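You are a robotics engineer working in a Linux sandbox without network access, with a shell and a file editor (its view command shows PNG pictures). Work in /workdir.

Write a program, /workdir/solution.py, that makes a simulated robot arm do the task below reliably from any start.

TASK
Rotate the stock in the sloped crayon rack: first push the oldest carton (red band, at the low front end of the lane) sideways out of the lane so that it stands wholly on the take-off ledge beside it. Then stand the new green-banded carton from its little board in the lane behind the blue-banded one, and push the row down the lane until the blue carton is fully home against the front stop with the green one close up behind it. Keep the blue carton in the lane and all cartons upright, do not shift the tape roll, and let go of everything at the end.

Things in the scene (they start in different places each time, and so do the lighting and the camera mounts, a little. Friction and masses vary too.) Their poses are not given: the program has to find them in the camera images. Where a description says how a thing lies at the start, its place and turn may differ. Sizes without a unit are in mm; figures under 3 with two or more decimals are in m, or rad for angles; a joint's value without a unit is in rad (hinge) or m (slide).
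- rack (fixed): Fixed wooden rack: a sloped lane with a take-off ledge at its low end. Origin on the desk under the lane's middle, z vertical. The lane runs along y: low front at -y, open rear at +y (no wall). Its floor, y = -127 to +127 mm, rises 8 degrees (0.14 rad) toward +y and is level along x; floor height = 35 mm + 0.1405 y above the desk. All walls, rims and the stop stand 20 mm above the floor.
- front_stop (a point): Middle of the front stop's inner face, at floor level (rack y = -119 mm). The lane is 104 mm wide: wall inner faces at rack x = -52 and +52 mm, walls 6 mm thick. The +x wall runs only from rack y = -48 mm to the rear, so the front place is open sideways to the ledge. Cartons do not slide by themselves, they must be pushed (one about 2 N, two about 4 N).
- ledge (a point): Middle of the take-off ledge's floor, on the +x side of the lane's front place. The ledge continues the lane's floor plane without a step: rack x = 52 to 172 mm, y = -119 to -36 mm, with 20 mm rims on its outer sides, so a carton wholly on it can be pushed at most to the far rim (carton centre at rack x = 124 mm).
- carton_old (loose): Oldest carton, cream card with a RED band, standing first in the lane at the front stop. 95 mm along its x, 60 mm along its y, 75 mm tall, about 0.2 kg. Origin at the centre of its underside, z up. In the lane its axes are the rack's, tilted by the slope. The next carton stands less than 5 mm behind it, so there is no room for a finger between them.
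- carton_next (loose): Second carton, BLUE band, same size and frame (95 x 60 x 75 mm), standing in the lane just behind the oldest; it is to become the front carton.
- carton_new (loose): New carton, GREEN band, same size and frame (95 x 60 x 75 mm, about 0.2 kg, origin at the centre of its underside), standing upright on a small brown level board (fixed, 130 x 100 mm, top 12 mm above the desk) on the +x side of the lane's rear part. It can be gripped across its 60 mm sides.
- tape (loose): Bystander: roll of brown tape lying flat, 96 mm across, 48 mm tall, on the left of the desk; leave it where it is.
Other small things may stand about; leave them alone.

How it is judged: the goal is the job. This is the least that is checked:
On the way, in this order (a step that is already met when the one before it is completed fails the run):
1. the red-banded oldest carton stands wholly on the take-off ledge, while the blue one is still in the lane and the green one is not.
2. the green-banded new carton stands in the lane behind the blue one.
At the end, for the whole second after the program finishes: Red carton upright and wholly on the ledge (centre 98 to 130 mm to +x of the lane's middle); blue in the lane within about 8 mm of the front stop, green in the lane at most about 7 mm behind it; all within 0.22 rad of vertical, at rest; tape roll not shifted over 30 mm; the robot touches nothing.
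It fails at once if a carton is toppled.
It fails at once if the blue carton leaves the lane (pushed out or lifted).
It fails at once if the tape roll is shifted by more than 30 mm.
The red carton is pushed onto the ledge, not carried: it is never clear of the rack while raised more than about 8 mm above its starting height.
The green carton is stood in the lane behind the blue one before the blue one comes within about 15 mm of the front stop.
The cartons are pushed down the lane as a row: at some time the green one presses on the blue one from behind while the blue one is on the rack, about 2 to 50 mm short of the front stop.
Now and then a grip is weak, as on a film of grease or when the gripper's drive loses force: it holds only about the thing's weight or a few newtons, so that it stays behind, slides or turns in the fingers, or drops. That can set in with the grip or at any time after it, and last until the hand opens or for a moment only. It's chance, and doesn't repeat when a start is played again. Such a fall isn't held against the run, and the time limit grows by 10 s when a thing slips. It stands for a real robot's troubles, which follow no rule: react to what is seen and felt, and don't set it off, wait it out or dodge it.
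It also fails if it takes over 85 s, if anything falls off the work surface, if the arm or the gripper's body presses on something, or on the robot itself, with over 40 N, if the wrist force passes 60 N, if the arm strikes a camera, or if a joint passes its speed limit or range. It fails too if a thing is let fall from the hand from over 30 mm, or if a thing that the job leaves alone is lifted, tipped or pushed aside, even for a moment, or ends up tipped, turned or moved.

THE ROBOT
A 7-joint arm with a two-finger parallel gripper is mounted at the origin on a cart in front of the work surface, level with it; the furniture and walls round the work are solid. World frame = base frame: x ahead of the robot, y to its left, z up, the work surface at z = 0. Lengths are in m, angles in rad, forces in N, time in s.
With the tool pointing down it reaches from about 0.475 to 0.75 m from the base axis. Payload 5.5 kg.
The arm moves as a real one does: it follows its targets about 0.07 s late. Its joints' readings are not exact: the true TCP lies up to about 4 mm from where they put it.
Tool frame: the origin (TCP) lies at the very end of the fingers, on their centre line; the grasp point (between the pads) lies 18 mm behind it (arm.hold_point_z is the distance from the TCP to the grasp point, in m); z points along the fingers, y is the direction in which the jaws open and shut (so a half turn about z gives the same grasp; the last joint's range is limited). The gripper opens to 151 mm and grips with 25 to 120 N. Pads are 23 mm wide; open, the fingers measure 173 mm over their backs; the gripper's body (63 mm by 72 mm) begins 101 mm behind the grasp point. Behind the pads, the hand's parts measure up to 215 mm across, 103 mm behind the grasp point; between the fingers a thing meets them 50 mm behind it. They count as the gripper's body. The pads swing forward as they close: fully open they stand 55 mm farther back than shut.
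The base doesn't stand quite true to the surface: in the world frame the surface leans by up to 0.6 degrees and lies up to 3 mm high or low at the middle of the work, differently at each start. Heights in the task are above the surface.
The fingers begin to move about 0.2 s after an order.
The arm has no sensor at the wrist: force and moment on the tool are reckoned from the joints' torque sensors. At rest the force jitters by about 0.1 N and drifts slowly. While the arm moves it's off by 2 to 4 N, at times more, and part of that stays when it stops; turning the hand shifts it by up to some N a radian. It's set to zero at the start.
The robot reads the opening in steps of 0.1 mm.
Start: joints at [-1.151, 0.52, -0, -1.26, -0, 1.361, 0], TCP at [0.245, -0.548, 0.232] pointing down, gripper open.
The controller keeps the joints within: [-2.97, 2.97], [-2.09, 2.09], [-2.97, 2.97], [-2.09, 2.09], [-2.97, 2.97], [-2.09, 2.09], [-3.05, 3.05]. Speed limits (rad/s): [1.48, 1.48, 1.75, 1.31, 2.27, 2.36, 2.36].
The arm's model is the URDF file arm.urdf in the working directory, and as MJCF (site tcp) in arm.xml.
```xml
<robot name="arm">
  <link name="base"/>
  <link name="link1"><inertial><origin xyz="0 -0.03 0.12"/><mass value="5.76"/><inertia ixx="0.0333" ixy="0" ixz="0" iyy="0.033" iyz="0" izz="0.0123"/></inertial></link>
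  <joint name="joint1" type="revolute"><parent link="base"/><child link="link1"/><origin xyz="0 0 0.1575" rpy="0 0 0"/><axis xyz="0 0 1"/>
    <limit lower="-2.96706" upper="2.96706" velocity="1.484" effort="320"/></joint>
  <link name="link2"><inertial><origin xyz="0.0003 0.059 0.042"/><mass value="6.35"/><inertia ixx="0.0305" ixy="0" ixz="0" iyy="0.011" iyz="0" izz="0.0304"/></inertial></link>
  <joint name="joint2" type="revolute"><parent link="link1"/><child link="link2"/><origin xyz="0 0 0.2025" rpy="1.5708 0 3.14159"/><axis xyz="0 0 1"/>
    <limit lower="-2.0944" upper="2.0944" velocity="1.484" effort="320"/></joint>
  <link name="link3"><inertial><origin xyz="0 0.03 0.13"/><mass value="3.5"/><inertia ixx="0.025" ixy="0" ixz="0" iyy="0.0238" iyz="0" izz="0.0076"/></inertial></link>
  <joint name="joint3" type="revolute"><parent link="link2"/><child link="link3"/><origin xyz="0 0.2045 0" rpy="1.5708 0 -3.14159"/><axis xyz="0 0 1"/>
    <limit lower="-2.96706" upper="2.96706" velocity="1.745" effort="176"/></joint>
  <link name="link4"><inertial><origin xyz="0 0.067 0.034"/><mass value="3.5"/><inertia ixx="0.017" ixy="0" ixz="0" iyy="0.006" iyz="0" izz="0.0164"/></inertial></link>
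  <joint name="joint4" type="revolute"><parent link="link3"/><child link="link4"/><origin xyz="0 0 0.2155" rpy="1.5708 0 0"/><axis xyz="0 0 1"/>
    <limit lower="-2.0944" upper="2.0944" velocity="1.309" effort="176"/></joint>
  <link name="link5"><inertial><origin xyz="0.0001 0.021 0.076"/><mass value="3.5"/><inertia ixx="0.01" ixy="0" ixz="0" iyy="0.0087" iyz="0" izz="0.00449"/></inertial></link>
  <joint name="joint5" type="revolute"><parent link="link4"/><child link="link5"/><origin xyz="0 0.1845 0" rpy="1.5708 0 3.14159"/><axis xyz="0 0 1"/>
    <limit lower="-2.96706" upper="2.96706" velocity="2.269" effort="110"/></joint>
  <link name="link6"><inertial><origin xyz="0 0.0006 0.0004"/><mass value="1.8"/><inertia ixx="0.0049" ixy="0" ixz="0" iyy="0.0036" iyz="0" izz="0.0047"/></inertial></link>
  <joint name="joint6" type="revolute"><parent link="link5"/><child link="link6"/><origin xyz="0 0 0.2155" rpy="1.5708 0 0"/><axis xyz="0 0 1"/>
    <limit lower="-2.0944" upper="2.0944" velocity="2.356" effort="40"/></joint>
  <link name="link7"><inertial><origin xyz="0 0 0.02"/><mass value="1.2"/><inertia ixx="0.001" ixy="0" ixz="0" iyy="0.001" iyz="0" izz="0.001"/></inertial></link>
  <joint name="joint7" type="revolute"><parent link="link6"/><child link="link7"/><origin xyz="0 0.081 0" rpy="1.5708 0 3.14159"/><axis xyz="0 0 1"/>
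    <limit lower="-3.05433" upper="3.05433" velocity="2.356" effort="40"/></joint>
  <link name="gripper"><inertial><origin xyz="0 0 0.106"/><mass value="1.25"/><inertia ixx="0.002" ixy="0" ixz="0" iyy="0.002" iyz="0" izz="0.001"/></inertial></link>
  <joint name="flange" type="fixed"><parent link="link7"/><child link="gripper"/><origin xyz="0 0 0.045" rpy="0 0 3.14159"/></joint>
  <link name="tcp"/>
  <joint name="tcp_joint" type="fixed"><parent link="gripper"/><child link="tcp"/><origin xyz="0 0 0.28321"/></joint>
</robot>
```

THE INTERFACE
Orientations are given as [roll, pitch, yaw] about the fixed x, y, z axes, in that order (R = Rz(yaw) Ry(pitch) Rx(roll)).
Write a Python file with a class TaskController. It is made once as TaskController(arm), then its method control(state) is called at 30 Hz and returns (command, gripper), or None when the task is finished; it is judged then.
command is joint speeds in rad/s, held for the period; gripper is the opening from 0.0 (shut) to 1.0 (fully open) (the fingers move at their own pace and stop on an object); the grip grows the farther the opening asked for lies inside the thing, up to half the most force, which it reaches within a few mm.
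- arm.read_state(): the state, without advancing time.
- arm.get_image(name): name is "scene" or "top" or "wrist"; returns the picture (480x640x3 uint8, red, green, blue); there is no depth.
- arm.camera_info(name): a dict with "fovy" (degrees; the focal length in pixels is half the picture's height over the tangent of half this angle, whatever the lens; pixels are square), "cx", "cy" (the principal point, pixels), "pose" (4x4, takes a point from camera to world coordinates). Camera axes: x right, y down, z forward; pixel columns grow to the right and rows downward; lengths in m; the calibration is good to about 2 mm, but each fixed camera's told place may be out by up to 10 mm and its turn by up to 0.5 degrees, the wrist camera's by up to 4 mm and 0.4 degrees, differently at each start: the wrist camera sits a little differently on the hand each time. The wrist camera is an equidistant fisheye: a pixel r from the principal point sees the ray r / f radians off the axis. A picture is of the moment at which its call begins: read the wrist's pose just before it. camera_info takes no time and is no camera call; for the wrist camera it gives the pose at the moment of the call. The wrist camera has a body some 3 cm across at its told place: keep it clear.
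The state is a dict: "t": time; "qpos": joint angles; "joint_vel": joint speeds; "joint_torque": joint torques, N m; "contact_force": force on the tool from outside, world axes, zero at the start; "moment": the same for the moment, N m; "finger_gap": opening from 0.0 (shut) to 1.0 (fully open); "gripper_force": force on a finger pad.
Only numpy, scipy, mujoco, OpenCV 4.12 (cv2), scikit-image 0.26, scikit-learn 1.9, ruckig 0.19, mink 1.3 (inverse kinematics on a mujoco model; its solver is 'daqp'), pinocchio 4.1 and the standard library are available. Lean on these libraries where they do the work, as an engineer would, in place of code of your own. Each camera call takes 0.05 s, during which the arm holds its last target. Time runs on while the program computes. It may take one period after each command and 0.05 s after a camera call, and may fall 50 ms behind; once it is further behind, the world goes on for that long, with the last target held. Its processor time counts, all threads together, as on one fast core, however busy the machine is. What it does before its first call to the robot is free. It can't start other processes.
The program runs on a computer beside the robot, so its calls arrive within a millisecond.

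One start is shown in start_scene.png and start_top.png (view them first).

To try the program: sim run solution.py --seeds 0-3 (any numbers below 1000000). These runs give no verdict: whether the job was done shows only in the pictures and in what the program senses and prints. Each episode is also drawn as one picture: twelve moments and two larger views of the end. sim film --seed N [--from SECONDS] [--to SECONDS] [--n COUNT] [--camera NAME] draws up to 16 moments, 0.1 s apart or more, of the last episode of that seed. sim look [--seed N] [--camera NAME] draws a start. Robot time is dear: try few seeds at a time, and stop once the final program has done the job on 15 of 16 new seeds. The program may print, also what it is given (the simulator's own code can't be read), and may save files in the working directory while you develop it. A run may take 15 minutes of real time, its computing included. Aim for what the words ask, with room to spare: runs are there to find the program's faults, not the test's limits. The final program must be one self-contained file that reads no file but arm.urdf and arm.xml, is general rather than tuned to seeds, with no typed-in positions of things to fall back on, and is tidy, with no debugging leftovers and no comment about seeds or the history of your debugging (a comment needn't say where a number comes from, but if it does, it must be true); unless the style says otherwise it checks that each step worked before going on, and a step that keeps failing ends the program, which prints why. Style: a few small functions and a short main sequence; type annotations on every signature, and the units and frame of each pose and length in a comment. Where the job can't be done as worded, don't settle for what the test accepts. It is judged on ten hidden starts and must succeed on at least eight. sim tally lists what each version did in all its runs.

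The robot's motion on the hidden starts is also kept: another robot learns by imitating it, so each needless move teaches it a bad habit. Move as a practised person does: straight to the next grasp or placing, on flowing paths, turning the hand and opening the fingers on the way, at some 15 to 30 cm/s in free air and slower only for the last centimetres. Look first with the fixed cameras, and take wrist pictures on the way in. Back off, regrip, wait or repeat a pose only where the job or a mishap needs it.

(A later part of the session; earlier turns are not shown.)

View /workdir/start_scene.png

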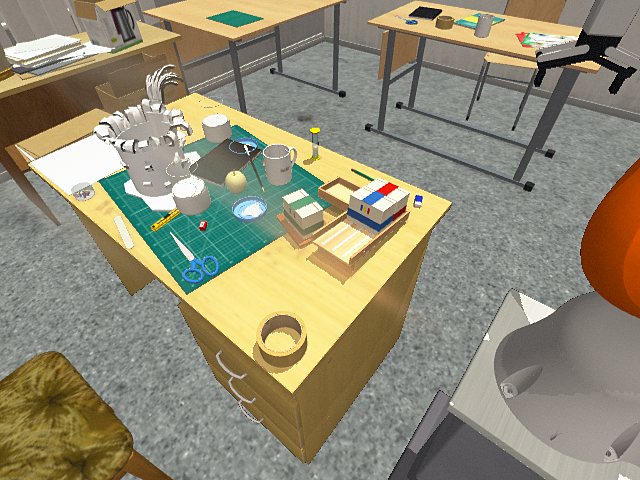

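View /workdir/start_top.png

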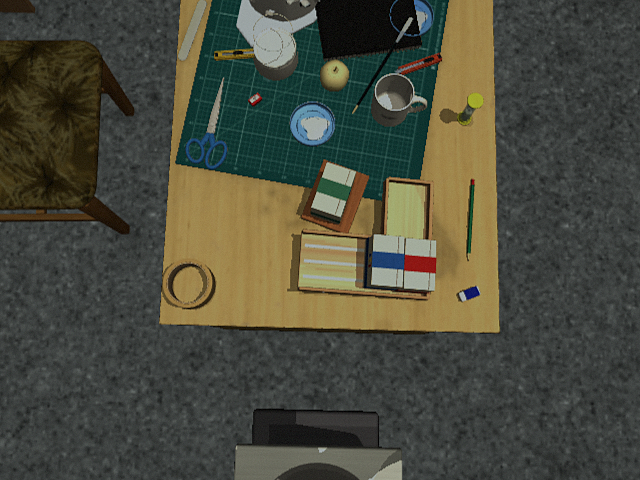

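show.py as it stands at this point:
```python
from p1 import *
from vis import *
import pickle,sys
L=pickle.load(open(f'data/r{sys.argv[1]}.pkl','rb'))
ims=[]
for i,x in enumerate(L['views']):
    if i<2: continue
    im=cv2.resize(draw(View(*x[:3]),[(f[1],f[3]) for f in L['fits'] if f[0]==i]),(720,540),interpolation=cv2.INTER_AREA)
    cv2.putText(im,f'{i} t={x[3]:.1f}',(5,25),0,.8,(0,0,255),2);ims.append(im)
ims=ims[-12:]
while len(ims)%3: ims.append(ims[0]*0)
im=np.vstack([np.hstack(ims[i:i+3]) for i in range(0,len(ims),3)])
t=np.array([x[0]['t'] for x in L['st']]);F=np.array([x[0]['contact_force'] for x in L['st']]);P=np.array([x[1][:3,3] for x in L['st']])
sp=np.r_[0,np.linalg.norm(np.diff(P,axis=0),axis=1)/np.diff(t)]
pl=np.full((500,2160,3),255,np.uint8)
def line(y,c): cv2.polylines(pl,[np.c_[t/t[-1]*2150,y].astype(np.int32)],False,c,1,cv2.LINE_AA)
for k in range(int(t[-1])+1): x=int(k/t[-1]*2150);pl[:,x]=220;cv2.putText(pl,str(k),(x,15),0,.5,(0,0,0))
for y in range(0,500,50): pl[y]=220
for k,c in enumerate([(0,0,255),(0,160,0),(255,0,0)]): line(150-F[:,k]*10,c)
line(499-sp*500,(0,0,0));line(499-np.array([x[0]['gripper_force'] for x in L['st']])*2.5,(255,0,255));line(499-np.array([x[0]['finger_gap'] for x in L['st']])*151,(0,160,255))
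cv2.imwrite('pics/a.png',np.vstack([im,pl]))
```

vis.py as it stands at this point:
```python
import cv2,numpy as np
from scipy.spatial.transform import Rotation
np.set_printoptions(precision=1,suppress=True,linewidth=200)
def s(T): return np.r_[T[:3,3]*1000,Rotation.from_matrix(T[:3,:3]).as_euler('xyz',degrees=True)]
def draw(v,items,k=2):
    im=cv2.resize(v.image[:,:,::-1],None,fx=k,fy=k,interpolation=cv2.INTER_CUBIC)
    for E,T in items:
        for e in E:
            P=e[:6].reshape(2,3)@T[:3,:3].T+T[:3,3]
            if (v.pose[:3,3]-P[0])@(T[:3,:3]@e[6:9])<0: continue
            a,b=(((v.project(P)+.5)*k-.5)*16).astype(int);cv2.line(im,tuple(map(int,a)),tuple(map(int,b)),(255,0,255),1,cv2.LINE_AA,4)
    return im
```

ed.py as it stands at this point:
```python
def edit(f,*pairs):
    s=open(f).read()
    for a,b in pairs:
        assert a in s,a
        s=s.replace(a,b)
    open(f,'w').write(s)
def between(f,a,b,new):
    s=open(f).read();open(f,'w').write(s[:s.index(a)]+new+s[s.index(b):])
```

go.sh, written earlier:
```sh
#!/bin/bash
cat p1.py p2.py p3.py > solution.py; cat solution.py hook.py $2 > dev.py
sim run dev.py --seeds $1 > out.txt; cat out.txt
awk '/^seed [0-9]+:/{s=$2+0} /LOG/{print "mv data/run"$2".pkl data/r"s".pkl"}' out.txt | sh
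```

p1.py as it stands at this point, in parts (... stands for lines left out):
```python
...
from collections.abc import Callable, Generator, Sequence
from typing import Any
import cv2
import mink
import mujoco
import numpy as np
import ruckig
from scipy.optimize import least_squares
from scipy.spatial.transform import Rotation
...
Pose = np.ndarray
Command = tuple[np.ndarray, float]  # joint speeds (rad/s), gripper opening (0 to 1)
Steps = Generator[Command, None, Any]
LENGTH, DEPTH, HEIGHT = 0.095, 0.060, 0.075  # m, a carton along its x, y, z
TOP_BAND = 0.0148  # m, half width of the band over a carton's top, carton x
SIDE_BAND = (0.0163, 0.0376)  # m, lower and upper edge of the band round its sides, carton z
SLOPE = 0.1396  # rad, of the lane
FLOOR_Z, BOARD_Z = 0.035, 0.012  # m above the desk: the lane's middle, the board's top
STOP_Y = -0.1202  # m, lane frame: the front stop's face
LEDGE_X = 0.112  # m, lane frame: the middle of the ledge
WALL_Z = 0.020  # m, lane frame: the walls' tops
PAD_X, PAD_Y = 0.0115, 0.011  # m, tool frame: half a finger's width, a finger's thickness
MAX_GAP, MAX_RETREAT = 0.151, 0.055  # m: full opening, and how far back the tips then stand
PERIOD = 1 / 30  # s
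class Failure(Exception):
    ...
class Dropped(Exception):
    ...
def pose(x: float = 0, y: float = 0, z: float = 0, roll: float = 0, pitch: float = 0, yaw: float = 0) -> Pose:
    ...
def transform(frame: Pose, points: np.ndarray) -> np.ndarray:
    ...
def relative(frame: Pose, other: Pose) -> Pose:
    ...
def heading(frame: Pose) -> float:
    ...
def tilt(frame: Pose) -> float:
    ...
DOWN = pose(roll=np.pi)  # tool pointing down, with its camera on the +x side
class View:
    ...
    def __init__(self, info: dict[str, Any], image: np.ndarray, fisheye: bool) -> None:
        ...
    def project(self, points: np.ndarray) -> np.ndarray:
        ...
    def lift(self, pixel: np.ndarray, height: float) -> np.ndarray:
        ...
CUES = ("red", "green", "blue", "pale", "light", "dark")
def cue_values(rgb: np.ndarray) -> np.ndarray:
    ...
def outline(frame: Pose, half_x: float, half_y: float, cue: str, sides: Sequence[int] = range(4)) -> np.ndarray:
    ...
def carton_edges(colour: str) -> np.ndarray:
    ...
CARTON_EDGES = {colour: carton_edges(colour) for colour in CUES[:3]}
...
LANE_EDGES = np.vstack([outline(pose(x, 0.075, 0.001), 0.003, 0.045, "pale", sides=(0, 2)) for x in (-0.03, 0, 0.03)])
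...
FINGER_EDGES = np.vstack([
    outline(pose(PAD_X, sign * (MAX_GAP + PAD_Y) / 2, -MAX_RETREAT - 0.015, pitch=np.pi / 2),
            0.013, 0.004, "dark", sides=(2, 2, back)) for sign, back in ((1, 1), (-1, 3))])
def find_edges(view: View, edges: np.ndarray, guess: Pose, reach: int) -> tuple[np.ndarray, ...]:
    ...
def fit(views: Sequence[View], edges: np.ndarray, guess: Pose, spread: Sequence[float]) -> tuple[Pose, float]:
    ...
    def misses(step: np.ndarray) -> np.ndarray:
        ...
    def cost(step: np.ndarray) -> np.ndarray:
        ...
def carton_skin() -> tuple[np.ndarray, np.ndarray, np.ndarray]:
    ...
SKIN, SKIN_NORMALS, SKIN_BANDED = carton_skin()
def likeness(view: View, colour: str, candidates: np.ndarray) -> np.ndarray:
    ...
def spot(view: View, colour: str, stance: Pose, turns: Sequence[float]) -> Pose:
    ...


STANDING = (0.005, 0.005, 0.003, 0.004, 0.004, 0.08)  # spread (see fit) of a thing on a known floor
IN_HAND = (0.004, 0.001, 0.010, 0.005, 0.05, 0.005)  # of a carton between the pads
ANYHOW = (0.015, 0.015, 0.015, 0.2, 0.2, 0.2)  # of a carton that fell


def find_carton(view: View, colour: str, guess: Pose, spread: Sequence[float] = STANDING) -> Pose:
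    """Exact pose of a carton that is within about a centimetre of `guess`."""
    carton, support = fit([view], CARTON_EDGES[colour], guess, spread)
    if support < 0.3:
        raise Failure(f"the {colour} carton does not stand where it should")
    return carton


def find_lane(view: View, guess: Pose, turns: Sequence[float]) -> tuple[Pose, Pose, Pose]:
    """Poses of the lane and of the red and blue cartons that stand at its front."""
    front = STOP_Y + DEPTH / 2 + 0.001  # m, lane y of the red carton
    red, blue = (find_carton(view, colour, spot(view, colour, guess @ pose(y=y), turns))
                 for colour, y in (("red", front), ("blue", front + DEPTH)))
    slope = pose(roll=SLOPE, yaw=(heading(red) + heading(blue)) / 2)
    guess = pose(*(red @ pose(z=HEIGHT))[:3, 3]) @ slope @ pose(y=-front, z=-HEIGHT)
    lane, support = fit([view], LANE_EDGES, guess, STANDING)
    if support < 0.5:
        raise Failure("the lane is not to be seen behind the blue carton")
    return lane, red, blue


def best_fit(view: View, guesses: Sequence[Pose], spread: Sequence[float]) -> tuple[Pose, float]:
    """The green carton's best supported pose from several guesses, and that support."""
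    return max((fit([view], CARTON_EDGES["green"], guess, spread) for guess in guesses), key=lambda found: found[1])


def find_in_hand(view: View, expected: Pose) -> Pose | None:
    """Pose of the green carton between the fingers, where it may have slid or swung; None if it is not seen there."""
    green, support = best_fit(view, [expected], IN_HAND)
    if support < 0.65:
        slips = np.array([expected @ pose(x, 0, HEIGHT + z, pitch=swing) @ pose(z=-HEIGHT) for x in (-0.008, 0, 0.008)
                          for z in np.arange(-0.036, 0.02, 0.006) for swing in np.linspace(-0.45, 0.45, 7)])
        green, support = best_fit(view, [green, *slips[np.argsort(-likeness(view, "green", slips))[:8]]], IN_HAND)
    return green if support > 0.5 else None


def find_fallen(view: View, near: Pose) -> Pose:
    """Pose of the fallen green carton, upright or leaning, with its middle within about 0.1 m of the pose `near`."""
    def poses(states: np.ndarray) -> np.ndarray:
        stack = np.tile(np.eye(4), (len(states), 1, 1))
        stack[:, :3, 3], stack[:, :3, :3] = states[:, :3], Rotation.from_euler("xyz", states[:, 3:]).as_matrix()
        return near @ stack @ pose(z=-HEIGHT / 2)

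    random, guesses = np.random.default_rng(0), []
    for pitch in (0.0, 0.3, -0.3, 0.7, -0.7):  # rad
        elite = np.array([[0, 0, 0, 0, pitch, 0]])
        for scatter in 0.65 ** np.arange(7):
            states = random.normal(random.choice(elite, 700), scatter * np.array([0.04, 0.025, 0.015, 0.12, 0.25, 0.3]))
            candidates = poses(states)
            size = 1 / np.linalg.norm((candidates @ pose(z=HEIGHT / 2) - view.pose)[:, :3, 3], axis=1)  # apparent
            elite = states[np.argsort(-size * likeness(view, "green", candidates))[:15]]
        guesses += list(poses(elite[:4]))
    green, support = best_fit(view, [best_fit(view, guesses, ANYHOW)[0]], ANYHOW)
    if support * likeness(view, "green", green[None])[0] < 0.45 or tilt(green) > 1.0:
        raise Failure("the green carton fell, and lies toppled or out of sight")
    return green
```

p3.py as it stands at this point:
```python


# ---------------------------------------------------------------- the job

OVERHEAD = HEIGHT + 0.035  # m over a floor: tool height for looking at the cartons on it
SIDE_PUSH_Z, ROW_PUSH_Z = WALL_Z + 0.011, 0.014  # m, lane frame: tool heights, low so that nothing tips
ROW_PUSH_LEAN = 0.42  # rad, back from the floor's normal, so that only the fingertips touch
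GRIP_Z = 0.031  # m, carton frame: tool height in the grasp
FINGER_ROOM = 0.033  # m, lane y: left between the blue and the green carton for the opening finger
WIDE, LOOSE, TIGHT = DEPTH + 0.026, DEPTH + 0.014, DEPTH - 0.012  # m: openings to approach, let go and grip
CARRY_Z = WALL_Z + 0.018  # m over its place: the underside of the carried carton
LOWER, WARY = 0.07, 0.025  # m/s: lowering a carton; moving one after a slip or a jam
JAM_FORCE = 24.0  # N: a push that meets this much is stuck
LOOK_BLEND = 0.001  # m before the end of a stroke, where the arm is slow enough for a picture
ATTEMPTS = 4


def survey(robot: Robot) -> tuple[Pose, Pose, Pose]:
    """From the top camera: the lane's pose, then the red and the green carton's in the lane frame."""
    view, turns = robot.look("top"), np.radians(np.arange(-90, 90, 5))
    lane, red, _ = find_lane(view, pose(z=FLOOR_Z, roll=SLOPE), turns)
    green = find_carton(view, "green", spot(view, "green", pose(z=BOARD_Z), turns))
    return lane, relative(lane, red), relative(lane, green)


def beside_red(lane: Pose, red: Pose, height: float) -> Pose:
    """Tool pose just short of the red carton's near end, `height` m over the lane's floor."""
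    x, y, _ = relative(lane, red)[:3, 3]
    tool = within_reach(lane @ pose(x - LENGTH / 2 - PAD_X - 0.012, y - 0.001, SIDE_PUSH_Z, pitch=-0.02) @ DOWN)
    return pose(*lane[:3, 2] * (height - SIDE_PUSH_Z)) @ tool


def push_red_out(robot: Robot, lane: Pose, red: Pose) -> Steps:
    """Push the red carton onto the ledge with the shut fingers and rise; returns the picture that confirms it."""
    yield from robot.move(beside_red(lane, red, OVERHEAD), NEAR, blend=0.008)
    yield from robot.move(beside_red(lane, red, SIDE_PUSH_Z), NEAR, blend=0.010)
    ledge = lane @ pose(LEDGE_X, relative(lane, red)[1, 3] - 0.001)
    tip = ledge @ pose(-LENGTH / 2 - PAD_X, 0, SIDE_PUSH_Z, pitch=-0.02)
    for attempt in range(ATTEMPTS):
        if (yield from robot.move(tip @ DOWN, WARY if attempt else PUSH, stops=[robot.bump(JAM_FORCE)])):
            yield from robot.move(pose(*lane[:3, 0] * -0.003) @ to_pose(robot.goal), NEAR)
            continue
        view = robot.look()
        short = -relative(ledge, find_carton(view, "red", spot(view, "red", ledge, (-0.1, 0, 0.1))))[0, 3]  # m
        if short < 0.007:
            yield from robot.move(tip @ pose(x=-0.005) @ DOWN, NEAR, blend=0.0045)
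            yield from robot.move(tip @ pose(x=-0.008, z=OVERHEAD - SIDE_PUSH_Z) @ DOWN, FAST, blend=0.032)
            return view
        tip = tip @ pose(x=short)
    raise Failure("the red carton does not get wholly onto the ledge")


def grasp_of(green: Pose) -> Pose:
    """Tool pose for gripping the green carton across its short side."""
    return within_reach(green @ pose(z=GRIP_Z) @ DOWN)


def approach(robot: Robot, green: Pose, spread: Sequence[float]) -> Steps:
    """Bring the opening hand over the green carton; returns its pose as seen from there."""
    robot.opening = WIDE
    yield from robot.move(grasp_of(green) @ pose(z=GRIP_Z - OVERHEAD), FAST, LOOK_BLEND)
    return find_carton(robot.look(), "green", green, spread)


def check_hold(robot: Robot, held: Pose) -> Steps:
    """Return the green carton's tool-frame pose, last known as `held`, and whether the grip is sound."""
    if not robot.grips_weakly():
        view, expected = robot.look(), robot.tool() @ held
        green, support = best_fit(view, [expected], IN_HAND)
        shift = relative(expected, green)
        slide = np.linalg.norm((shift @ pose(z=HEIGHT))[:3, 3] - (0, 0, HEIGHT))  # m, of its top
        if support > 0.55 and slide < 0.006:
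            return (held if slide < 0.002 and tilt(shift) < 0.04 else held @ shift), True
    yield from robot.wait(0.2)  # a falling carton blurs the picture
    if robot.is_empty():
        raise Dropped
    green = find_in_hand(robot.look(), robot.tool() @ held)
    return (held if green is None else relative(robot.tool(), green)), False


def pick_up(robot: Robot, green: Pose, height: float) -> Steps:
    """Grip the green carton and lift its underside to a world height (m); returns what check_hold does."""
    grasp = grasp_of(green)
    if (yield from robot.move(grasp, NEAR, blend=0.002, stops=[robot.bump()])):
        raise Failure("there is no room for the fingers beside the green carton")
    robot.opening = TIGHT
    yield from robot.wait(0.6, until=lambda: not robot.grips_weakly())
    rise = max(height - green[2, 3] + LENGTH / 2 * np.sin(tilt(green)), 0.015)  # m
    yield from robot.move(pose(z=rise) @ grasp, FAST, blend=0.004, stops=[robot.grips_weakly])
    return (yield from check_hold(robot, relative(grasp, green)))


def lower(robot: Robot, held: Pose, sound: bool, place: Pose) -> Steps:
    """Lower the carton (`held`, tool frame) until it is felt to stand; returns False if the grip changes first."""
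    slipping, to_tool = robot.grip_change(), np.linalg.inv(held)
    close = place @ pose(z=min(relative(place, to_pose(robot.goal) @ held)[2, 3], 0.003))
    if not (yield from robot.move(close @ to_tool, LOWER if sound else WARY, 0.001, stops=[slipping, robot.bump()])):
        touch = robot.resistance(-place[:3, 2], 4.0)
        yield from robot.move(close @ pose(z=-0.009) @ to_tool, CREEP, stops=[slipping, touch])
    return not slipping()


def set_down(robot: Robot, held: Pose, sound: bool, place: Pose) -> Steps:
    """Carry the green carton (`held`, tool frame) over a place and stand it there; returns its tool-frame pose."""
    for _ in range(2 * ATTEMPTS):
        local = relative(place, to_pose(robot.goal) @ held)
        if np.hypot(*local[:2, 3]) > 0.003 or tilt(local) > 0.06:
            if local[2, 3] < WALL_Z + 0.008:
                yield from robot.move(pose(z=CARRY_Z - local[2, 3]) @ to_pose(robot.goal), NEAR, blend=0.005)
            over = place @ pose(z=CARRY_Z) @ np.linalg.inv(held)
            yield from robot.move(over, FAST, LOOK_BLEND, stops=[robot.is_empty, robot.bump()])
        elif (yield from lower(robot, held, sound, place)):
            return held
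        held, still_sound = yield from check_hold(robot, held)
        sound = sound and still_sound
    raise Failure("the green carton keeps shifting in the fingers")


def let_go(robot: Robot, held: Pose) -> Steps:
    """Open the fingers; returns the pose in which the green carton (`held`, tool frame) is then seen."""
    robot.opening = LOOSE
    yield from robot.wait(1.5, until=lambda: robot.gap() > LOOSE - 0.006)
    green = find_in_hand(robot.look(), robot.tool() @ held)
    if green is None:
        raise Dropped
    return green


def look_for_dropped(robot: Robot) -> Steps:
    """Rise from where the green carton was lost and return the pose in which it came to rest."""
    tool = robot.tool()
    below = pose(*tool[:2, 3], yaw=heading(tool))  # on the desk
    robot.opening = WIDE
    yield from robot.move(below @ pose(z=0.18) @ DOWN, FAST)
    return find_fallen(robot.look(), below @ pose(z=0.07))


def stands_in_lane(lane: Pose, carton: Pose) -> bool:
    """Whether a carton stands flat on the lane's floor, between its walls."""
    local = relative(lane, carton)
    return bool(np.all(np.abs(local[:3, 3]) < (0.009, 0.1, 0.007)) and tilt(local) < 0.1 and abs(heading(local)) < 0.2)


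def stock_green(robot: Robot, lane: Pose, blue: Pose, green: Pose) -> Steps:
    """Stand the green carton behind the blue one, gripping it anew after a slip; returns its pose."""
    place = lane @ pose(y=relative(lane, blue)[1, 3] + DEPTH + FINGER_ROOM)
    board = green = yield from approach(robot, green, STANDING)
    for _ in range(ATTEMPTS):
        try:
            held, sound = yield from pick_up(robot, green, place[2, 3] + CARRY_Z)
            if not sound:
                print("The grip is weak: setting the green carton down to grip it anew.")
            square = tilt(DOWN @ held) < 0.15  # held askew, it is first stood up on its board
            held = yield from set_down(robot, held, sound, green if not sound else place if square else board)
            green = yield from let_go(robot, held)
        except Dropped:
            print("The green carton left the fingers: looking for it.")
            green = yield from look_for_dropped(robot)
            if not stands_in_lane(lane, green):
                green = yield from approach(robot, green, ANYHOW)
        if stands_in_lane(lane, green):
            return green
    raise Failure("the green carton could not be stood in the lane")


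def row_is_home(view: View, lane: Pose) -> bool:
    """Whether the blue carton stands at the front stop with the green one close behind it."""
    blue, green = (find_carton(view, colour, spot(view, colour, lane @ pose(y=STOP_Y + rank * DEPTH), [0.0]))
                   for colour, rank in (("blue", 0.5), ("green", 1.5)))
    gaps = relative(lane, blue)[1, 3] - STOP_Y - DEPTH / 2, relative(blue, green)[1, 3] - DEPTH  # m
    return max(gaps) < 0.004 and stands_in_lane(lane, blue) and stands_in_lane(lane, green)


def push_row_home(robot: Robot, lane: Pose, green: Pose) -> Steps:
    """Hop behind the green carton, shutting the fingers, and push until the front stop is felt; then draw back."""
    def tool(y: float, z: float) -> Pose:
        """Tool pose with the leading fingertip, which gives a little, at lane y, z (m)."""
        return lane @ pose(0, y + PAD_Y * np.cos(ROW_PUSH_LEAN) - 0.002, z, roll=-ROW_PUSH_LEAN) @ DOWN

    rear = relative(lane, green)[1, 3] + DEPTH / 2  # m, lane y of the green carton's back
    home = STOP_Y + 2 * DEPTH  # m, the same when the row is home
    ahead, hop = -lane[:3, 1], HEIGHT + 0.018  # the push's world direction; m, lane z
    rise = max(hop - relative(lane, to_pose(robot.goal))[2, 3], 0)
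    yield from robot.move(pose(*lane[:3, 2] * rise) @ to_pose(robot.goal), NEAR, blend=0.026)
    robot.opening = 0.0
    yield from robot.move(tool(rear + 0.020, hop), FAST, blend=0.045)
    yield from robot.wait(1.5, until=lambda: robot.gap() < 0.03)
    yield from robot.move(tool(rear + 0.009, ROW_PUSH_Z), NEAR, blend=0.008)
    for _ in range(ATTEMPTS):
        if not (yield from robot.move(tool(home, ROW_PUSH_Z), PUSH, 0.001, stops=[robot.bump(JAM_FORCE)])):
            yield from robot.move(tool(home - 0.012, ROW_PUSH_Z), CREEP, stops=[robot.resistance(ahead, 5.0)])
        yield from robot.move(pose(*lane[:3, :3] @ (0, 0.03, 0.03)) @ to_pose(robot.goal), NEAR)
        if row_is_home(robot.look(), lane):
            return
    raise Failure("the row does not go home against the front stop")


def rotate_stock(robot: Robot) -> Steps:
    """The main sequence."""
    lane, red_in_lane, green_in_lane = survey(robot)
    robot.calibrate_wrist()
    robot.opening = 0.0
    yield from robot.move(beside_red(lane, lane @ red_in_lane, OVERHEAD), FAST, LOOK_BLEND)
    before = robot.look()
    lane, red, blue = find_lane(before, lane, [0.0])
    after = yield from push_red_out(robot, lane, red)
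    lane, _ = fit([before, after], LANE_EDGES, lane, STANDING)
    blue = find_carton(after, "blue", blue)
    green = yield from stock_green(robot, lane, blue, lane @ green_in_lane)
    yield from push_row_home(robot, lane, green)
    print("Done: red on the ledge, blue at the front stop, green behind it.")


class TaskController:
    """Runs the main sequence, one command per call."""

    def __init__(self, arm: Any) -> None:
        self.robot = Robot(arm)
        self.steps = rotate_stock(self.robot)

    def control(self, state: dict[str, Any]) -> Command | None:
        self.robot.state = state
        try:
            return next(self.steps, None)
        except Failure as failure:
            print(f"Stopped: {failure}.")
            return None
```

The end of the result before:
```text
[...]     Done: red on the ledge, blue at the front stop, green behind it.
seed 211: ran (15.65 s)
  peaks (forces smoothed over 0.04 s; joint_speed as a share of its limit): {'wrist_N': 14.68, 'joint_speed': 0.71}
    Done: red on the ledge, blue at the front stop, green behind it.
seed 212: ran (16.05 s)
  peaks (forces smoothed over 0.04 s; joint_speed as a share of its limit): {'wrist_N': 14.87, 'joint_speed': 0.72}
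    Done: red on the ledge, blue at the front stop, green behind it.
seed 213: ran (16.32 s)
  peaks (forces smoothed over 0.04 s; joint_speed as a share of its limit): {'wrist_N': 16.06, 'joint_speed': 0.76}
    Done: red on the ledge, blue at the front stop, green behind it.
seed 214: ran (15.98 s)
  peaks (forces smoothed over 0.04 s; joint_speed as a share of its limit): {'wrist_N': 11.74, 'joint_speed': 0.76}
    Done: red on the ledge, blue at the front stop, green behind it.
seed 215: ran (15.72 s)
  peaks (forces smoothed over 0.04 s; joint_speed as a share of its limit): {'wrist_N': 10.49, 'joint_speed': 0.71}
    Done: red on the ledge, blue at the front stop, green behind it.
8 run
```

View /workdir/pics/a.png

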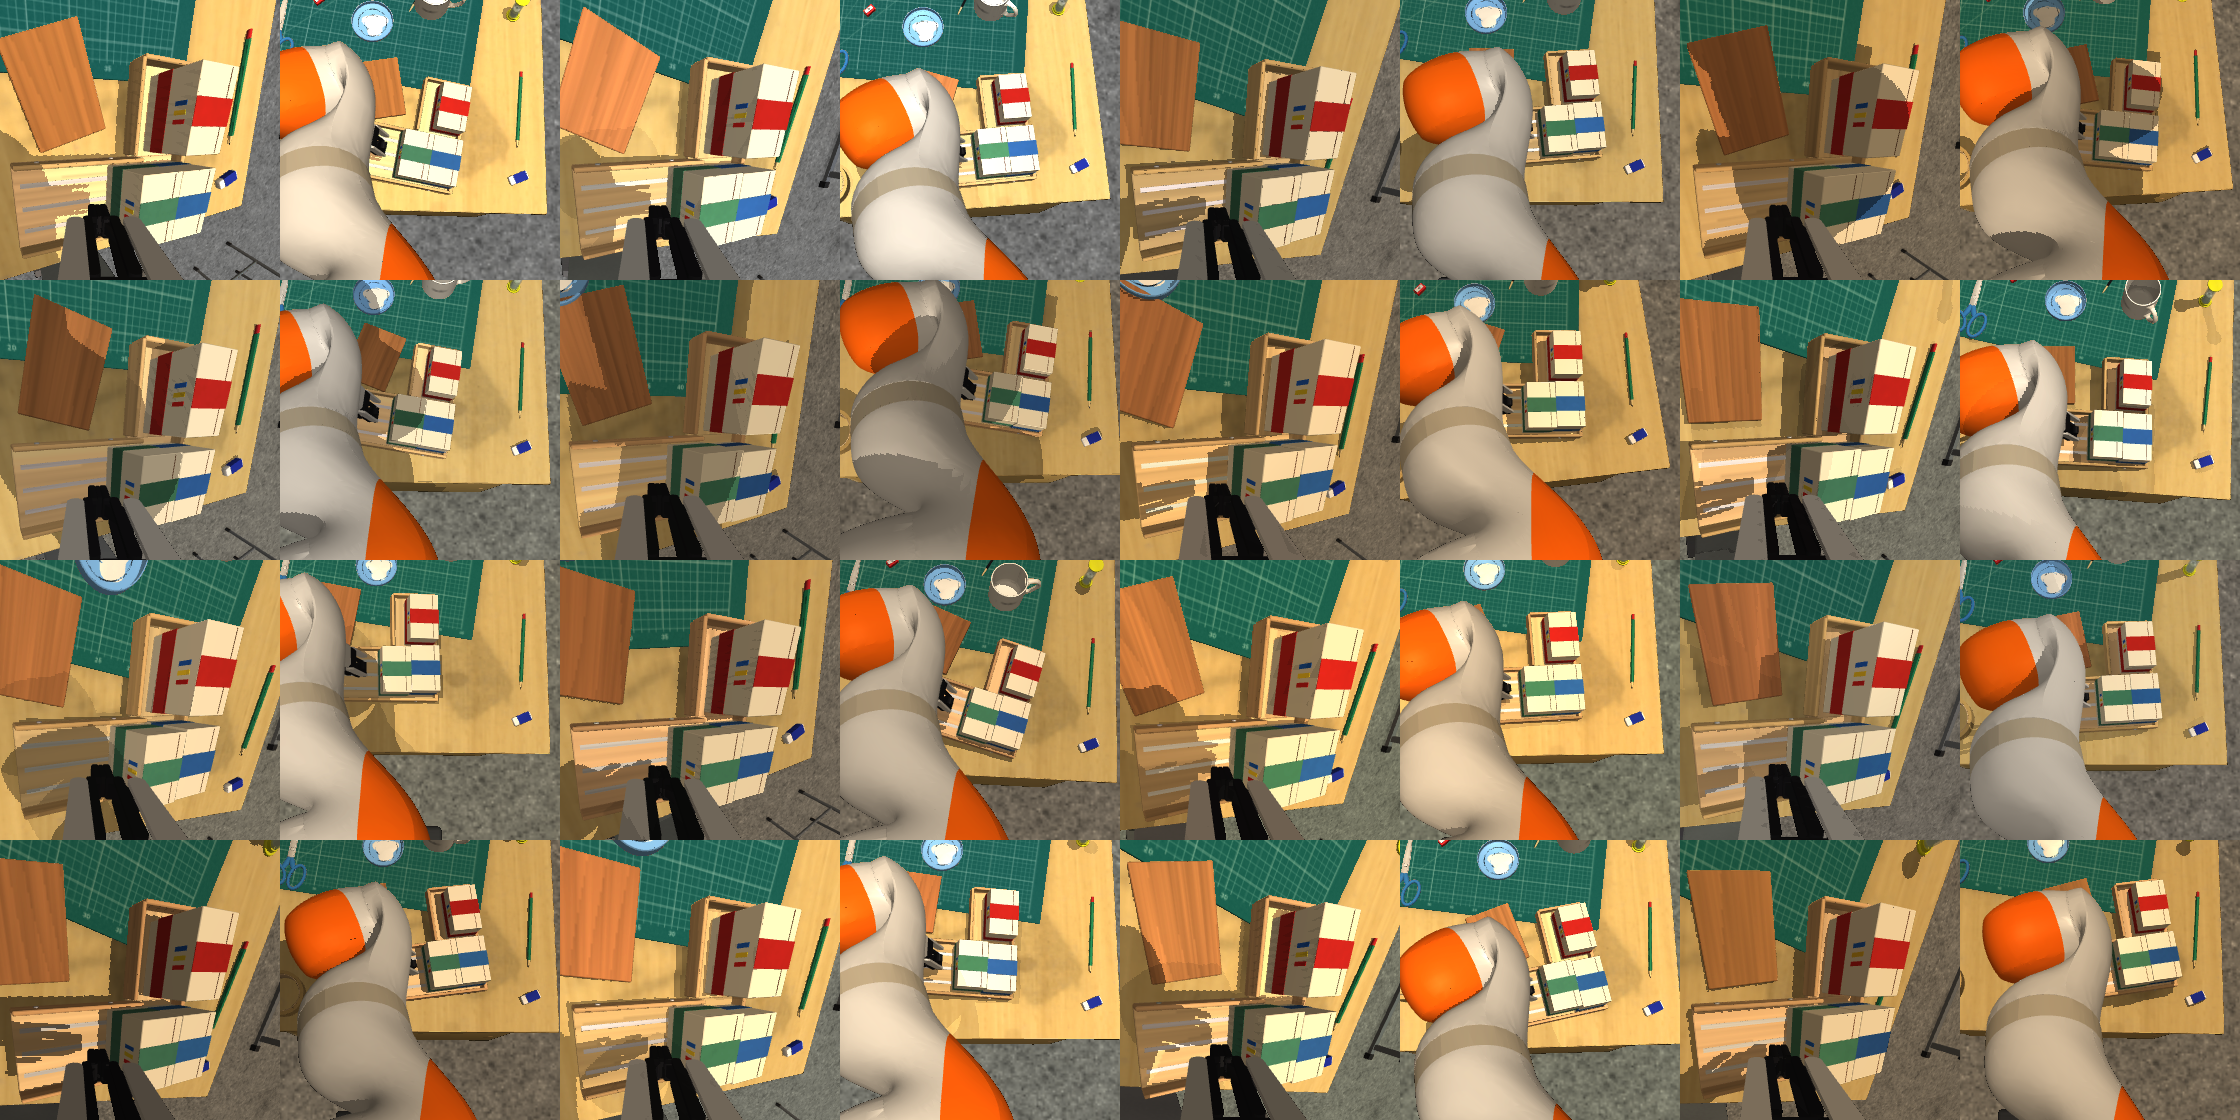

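```bash
cd /workdir; ./go.sh 111; python3 show.py 111; python3 -c "
import pickle
from p1 import *
from vis import *
L=pickle.load(open('data/r111.pkl','rb'))
for f in L['fits']: print(f[0],s(f[2]),s(f[3]),round(f[4],2))
v=View(*L['views'][0][:3]);a=draw(v,[(f[1],f[3]) for f in L['fits'] if f[0]==0])
m=cv2.resize(np.uint8(np.dstack([v.masks['card'],v.masks['green'],v.masks['card']])*255),None,fx=2,fy=2)
cv2.imwrite('pics/b.png',np.hstack([a,m]))"
```

View /workdir/pics/a.png

View /workdir/pics/b.png

```text
seed 111: ran (8.62 s)
  peaks (forces smoothed over 0.04 s; joint_speed as a share of its limit): {'wrist_N': 38.1, 'joint_speed': 0.41}
  printed:
    Stopped: there is no room for the fingers beside the green carton.
    LOG 13113 supports [0.6, 0.95, 1.0, 1.0, 1.0, 0.79, 1.0, 1.0, 0.95, 0.96, 0.96, 0.69, 0.62]
seed 111 drawn, picture: /workdir/pics/film_77_111.png
1 run
0 [ 498.6 -131.7   22.6    8.     0.     5. ] [ 498.2 -131.8   23.2    8.     0.1    4.3] 0.6
0 [495.5 -70.9  30.9   8.    0.    5. ] [495.3 -71.6  30.7   8.    0.1   4.1] 0.95
0 [491.8 -43.7  35.6   8.    0.    4.2] [490.3 -43.8  35.3   8.    0.    4.1] 1.0
0 [623.8  57.9  12.    0.    0.    5. ] [623.4  57.9  11.8  -0.    0.    1.5] 1.0
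1 [ 244.5 -547.9  232.  -180.     0.   -65.9] [ 242.6 -548.3  231.1 -179.9   -0.   -65.8] 1.0
2 [ 495.5 -112.2   22.9    8.     0.     4.1] [ 494.9 -107.    26.3    8.    -0.1    5. ] 0.79
2 [491.8 -58.8  31.2   8.    0.    4.1] [491.8 -58.7  32.4   8.   -0.    4.8] 1.0
2 [487.3 -19.   38.7   8.    0.    4.9] [485.3 -19.2  39.    8.   -0.    5. ] 1.0
3 [ 607.2 -105.3   26.4    8.    -0.    -0.8] [ 606.9 -112.1   23.     8.    -0.6    4.3] 0.95
2 [485.3 -19.2  39.    8.   -0.    5. ] [485.3 -19.1  38.7   8.    0.1   5. ] 0.96
3 [485.3 -19.2  39.    8.   -0.    5. ] [485.3 -19.1  38.7   8.    0.1   5. ] 0.96
3 [491.8 -58.7  32.4   8.   -0.    4.8] [493.3 -59.2  33.2   8.    0.2   4.8] 0.69
4 [616.8  84.6  15.2  -0.    0.    2.4] [618.6  81.6  11.6   0.    0.    2.5] 0.62
```

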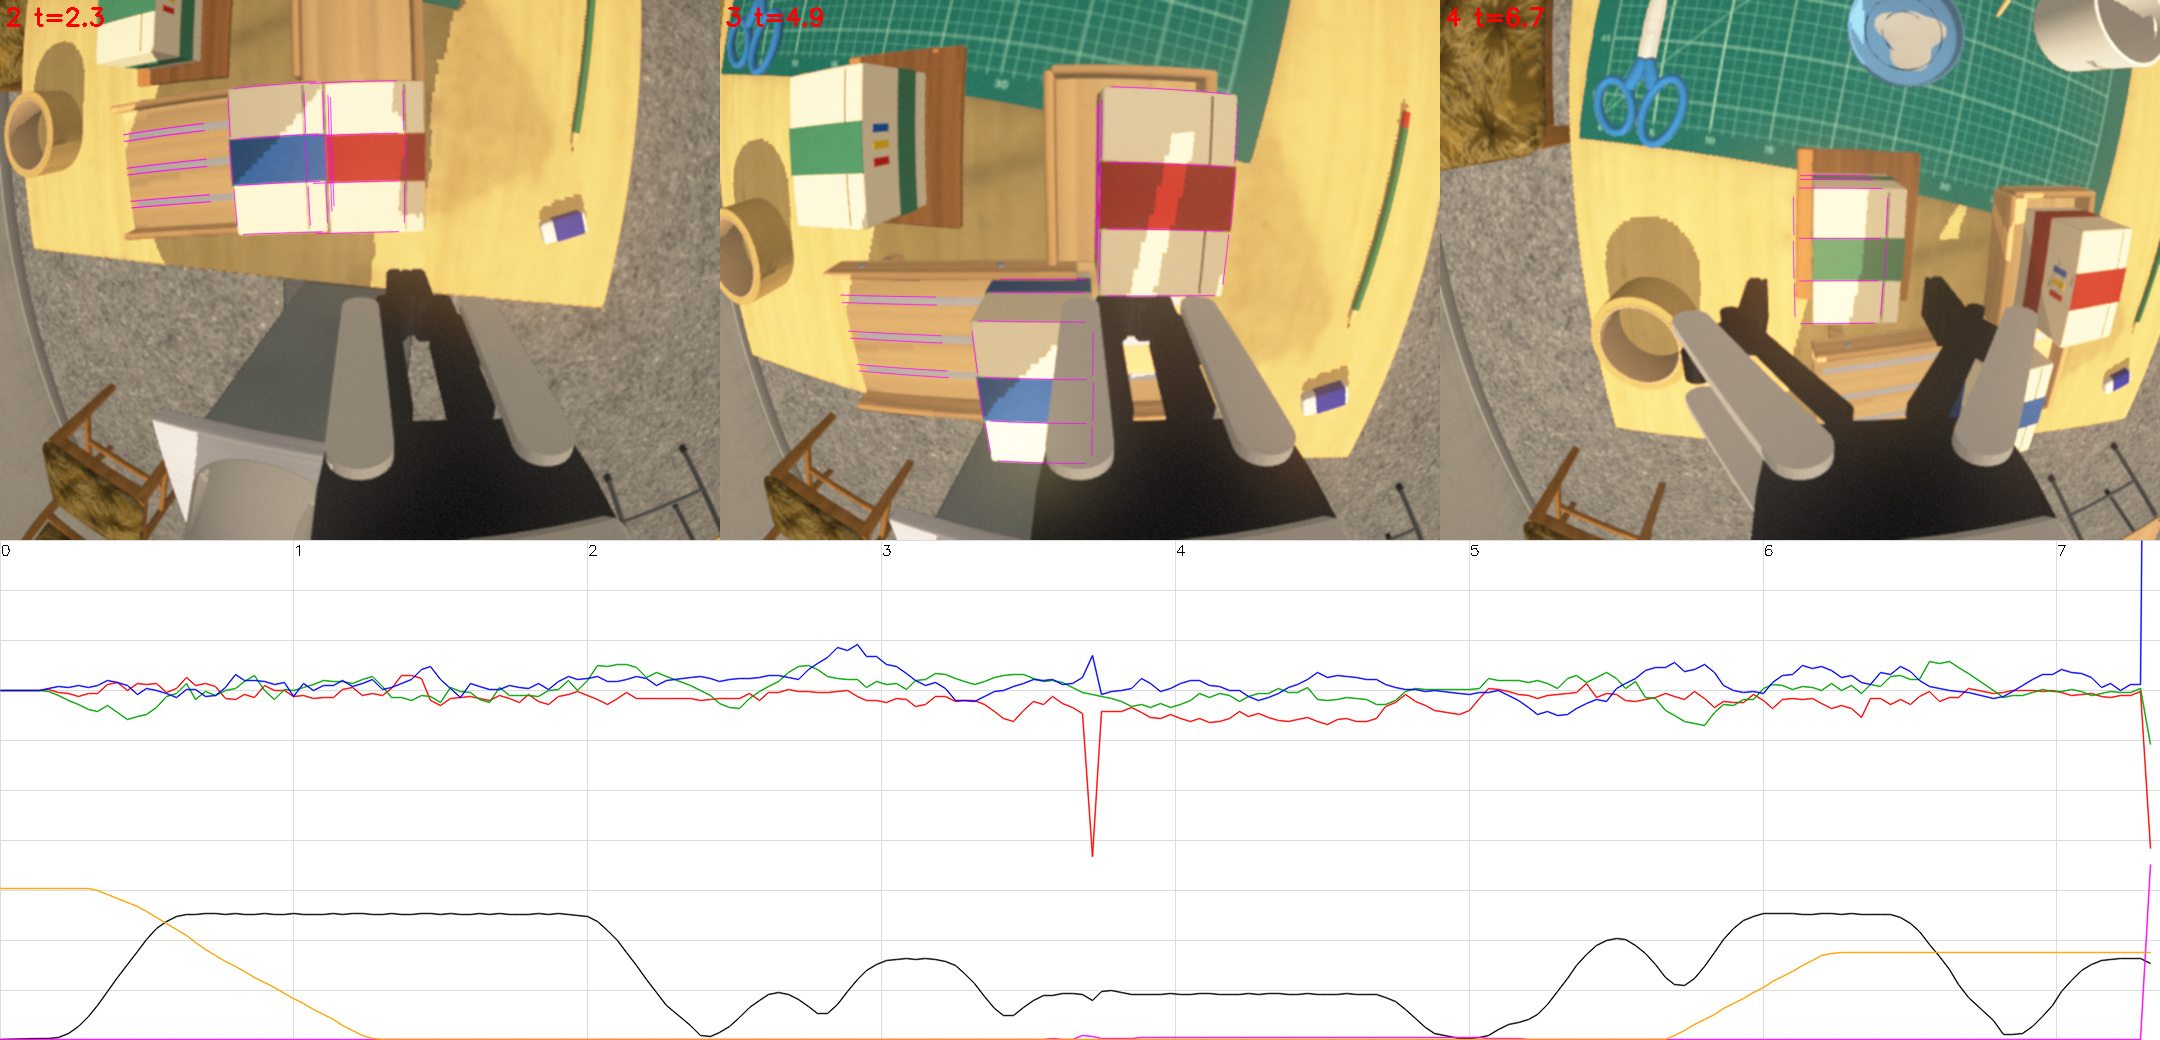

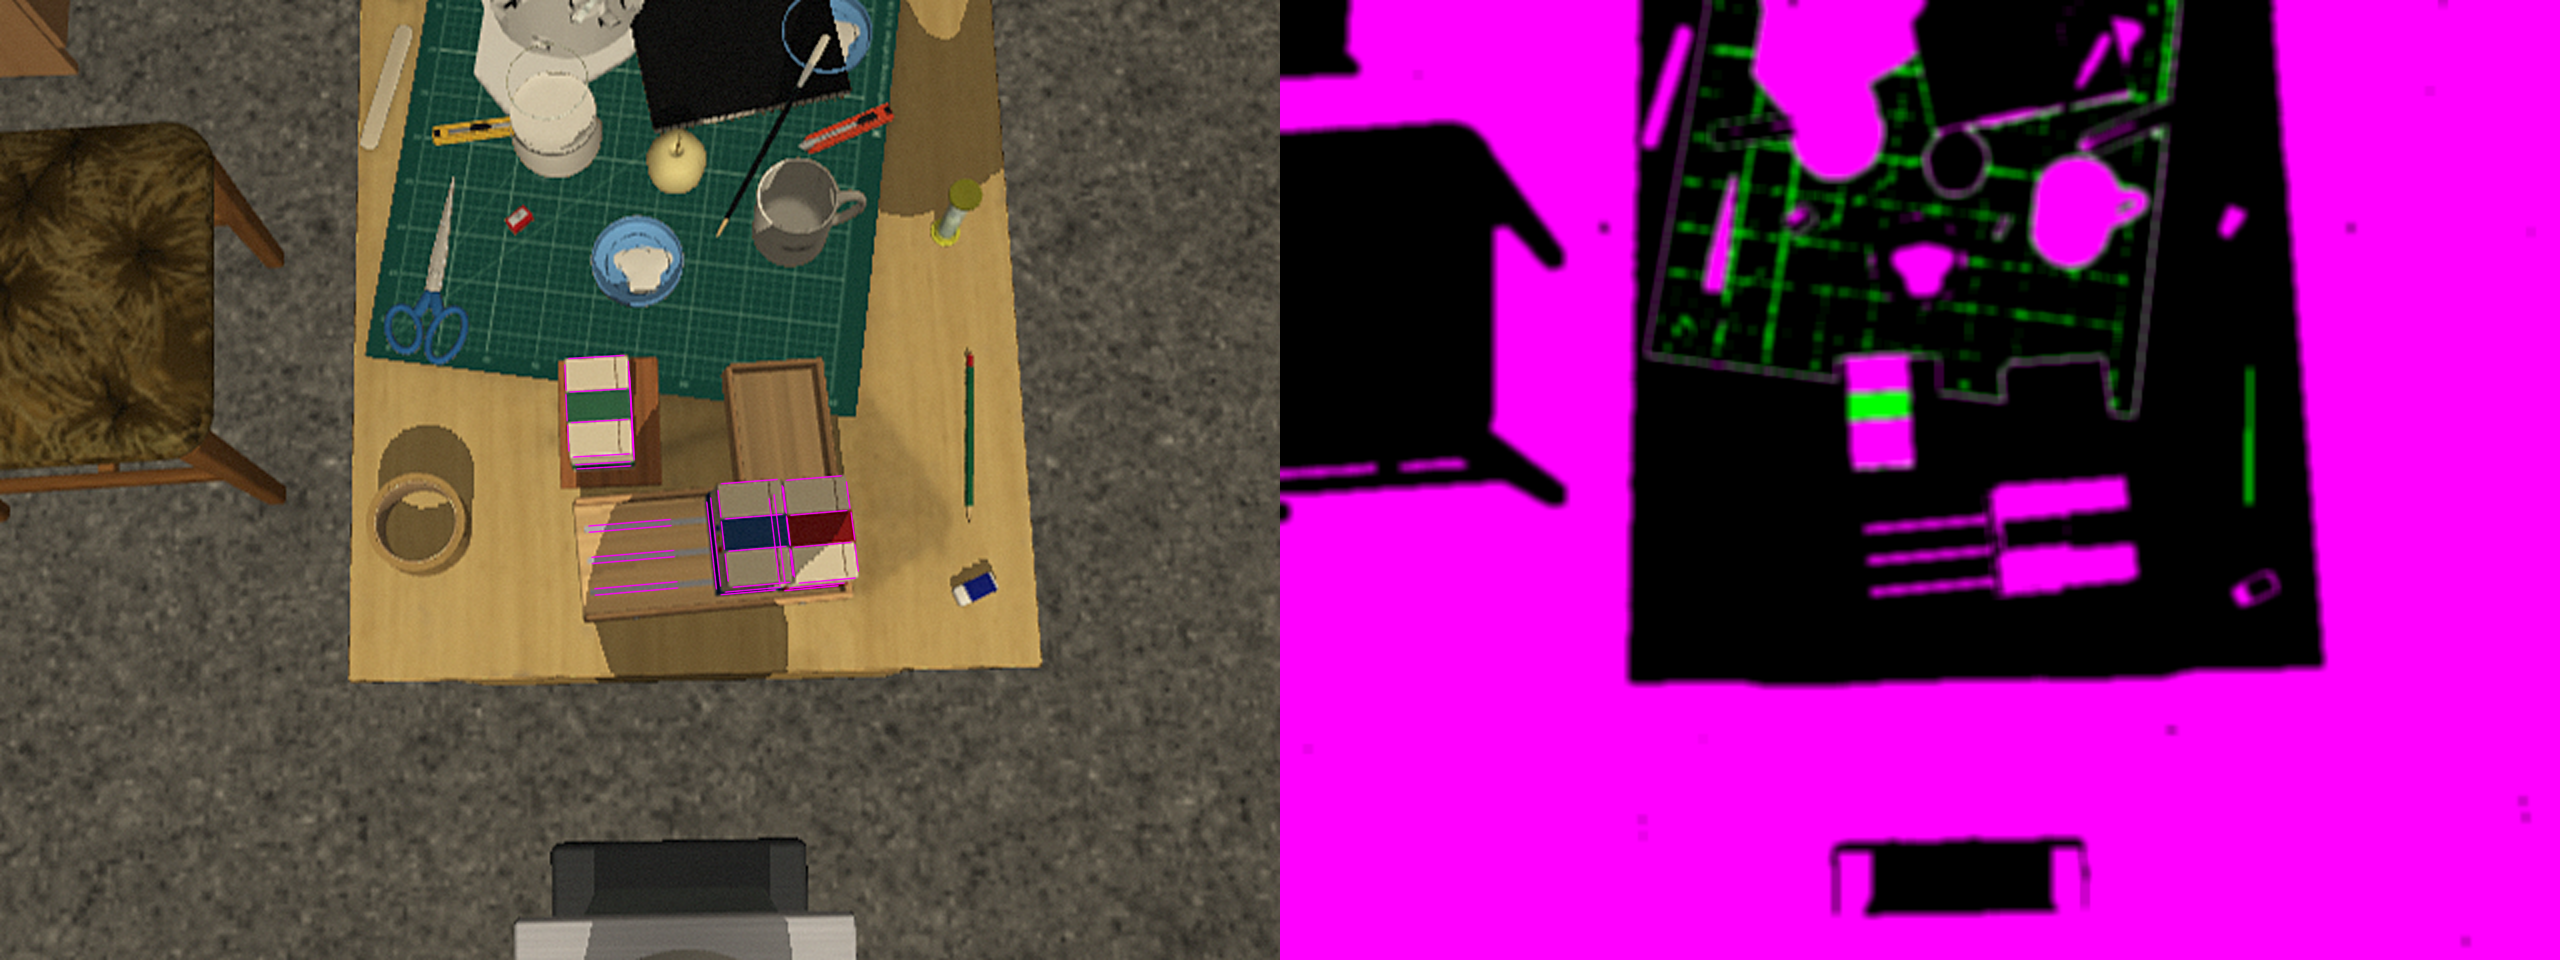

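```bash
cd /workdir; cat > t7.py <<'E'
from p1 import *
from vis import *
import pickle,glob,time,sys
tr=np.radians(np.arange(-90,90,5));bad=0;n=0;H={c:[] for c in CUES[:3]};T=[];SP=[]
def tint(x,g,o): return View(x[0],np.uint8(np.clip(x[1]*np.array(g)+o,0,255)),x[2])
for f in sorted(glob.glob('data/r[0-9]*.pkl')):
    L=pickle.load(open(f,'rb'));X=L['views'];ref=None
    for g,o in (((1,1,1),0),((1.06,1,.9),0),((.92,1,1.08),0),((.9,.9,.9),(24,18,8)),((.7,.7,.7),0)):
        n+=1
        try:
            V=[tint(X[i],g,o) for i in (0,2,4)]
            l0,r,b=find_lane(V[0],pose(z=FLOOR_Z,roll=SLOPE),tr);g0=find_carton(V[0],'green',spot(V[0],'green',pose(z=BOARD_Z),tr))
            t=time.time();l,r,b=find_lane(V[1],l0,[0]);T.append(time.time()-t);g1=find_carton(V[2],'green',l@relative(l0,g0))
        except Failure as e: print(f,g,e);bad+=1;continue
        cur=np.array([l,r,b,g1])[:,:3,3]*1000;SP.append(relative(r,b)[1,3]*1000)
        if ref is None:
            ref=cur
            for c,v,P in(('red',V[1],r),('blue',V[1],b),('green',V[0],g0),('green',V[2],g1)):
                u=v.project(transform(P,np.array([[0,y,.075] for y in(-.02,0,.02)]))).astype(int);H[c]+=list(cv2.cvtColor(cv2.blur(v.image,(5,5)),cv2.COLOR_RGB2HSV)[u[:,1],u[:,0],0])
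        if abs(cur-ref).max()>3 or not 58<SP[-1]<65: print(f,g,abs(cur-ref).max(1),SP[-1]);bad+=1
print(bad,n,{c:sorted(set(map(int,h))) for c,h in H.items()},np.mean(T),min(SP),max(SP))
E
python3 t7.py
python3 - <<'E'
from ed import *
edit('p1.py',('hue < 6)','hue < 9)'),
('''    carton, support = fit([view], CARTON_EDGES[colour], guess, spread)
    if support < 0.3:''','''    # The flap's line on the top can pass for a long edge, so the fit starts from either side too.
    carton, support = best_fit(view, colour, [guess @ pose(y=y) for y in (0, -0.011, 0.011)], spread)
    if support < 0.3:'''),
('''    slope = pose(roll=SLOPE''','''    if not -0.003 < relative(red, blue)[1, 3] - DEPTH < 0.008:
        raise Failure("the blue carton is not seen just behind the red one")
    slope = pose(roll=SLOPE'''))
between('p1.py','def best_fit','def find_in_hand','')
edit('p1.py',('def find_carton(','''def best_fit(view: View, colour: str, guesses: Sequence[Pose], spread: Sequence[float]) -> tuple[Pose, float]:
    """A carton's best supported pose from several guesses, and that support."""
    return max((fit([view], CARTON_EDGES[colour], guess, spread) for guess in guesses), key=lambda found: found[1])


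def find_carton('''),
('best_fit(view, [expected]','best_fit(view, "green", [expected]'),
('''        green, support = best_fit(view, [green, *slips[np.argsort(-likeness(view, "green", slips))[:8]]], IN_HAND)''','''        likeliest = slips[np.argsort(-likeness(view, "green", slips))[:8]]
        green, support = best_fit(view, "green", [green, *likeliest], IN_HAND)'''),
('best_fit(view, [best_fit(view, guesses','best_fit(view, "green", [best_fit(view, "green", guesses'))
edit('p3.py',('best_fit(view, [expected]','best_fit(view, "green", [expected]'))
E
echo AFTER; python3 t7.py
```

```text
data/r111.pkl (1, 1, 1) [0. 0. 0. 0.] 48.75616530839662
data/r111.pkl (1.06, 1, 0.9) the red carton is not to be seen
data/r111.pkl (0.92, 1, 1.08) [0.2 0.1 0.  0.1] 48.63884580450953
data/r111.pkl (0.9, 0.9, 0.9) the blue carton is not to be seen
data/r111.pkl (0.7, 0.7, 0.7) [0.1 0.  0.  0.1] 48.74775129513467
data/r13.pkl (0.9, 0.9, 0.9) the red carton is not to be seen
data/r14.pkl (1.06, 1, 0.9) the blue carton is not to be seen
data/r14.pkl (0.9, 0.9, 0.9) the red carton is not to be seen
data/r15.pkl (0.92, 1, 1.08) the blue carton does not stand where it should
data/r17.pkl (0.9, 0.9, 0.9) the green carton does not stand where it should
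data/r18.pkl (1.06, 1, 0.9) the red carton is not to be seen
data/r19.pkl (0.9, 0.9, 0.9) [ 0.   0.  12.5  0. ] 74.87373137715929
data/r20.pkl (1.06, 1, 0.9) the red carton is not to be seen
data/r20.pkl (0.9, 0.9, 0.9) the red carton is not to be seen
data/r20.pkl (0.7, 0.7, 0.7) the blue carton is not to be seen
data/r22.pkl (0.92, 1, 1.08) the blue carton does not stand where it should
data/r23.pkl (1.06, 1, 0.9) the red carton is not to be seen
data/r24.pkl (0.92, 1, 1.08) the blue carton does not stand where it should
data/r5.pkl (0.92, 1, 1.08) the blue carton does not stand where it should
data/r7.pkl (0.92, 1, 1.08) the blue carton does not stand where it should
20 125 {'red': [0, 1, 2, 3, 4, 5, 110], 'green': [16, 43, 45, 48, 50, 55, 61, 62, 65, 66, 67, 68, 69, 70, 71, 72, 73, 74], 'blue': [105, 106, 107, 108, 109, 110, 111, 113]} 0.026690544338401304 48.63884580450953 74.87373137715929
AFTER
data/r10.pkl (1, 1, 1) the blue carton is not seen just behind the red one
data/r10.pkl (1.06, 1, 0.9) the blue carton is not seen just behind the red one
data/r10.pkl (0.92, 1, 1.08) the blue carton is not seen just behind the red one
data/r10.pkl (0.9, 0.9, 0.9) the blue carton is not seen just behind the red one
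data/r10.pkl (0.7, 0.7, 0.7) the blue carton is not seen just behind the red one
data/r111.pkl (1.06, 1, 0.9) the red carton is not to be seen
data/r111.pkl (0.9, 0.9, 0.9) the blue carton is not to be seen
data/r14.pkl (1.06, 1, 0.9) the blue carton is not to be seen
data/r14.pkl (0.9, 0.9, 0.9) the blue carton is not to be seen
data/r15.pkl (0.92, 1, 1.08) the blue carton does not stand where it should
data/r17.pkl (0.9, 0.9, 0.9) the green carton does not stand where it should
data/r18.pkl (1.06, 1, 0.9) the red carton is not to be seen
data/r20.pkl (1.06, 1, 0.9) the red carton is not to be seen
data/r20.pkl (0.9, 0.9, 0.9) the blue carton is not seen just behind the red one
data/r20.pkl (0.7, 0.7, 0.7) the blue carton is not to be seen
data/r22.pkl (0.92, 1, 1.08) the blue carton does not stand where it should
data/r23.pkl (1.06, 1, 0.9) the red carton is not to be seen
data/r24.pkl (0.92, 1, 1.08) the blue carton does not stand where it should
data/r5.pkl (0.92, 1, 1.08) the blue carton does not stand where it should
data/r7.pkl (0.92, 1, 1.08) the blue carton does not stand where it should
20 125 {'red': [0, 1, 2, 3, 4, 5, 6], 'green': [45, 46, 48, 49, 52, 55, 61, 62, 65, 66, 67, 68, 69, 70, 71, 72, 73, 74], 'blue': [105, 106, 107, 108, 109, 110, 111, 113]} 0.06348675319126675 61.39387106687907 62.01024239517758
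```

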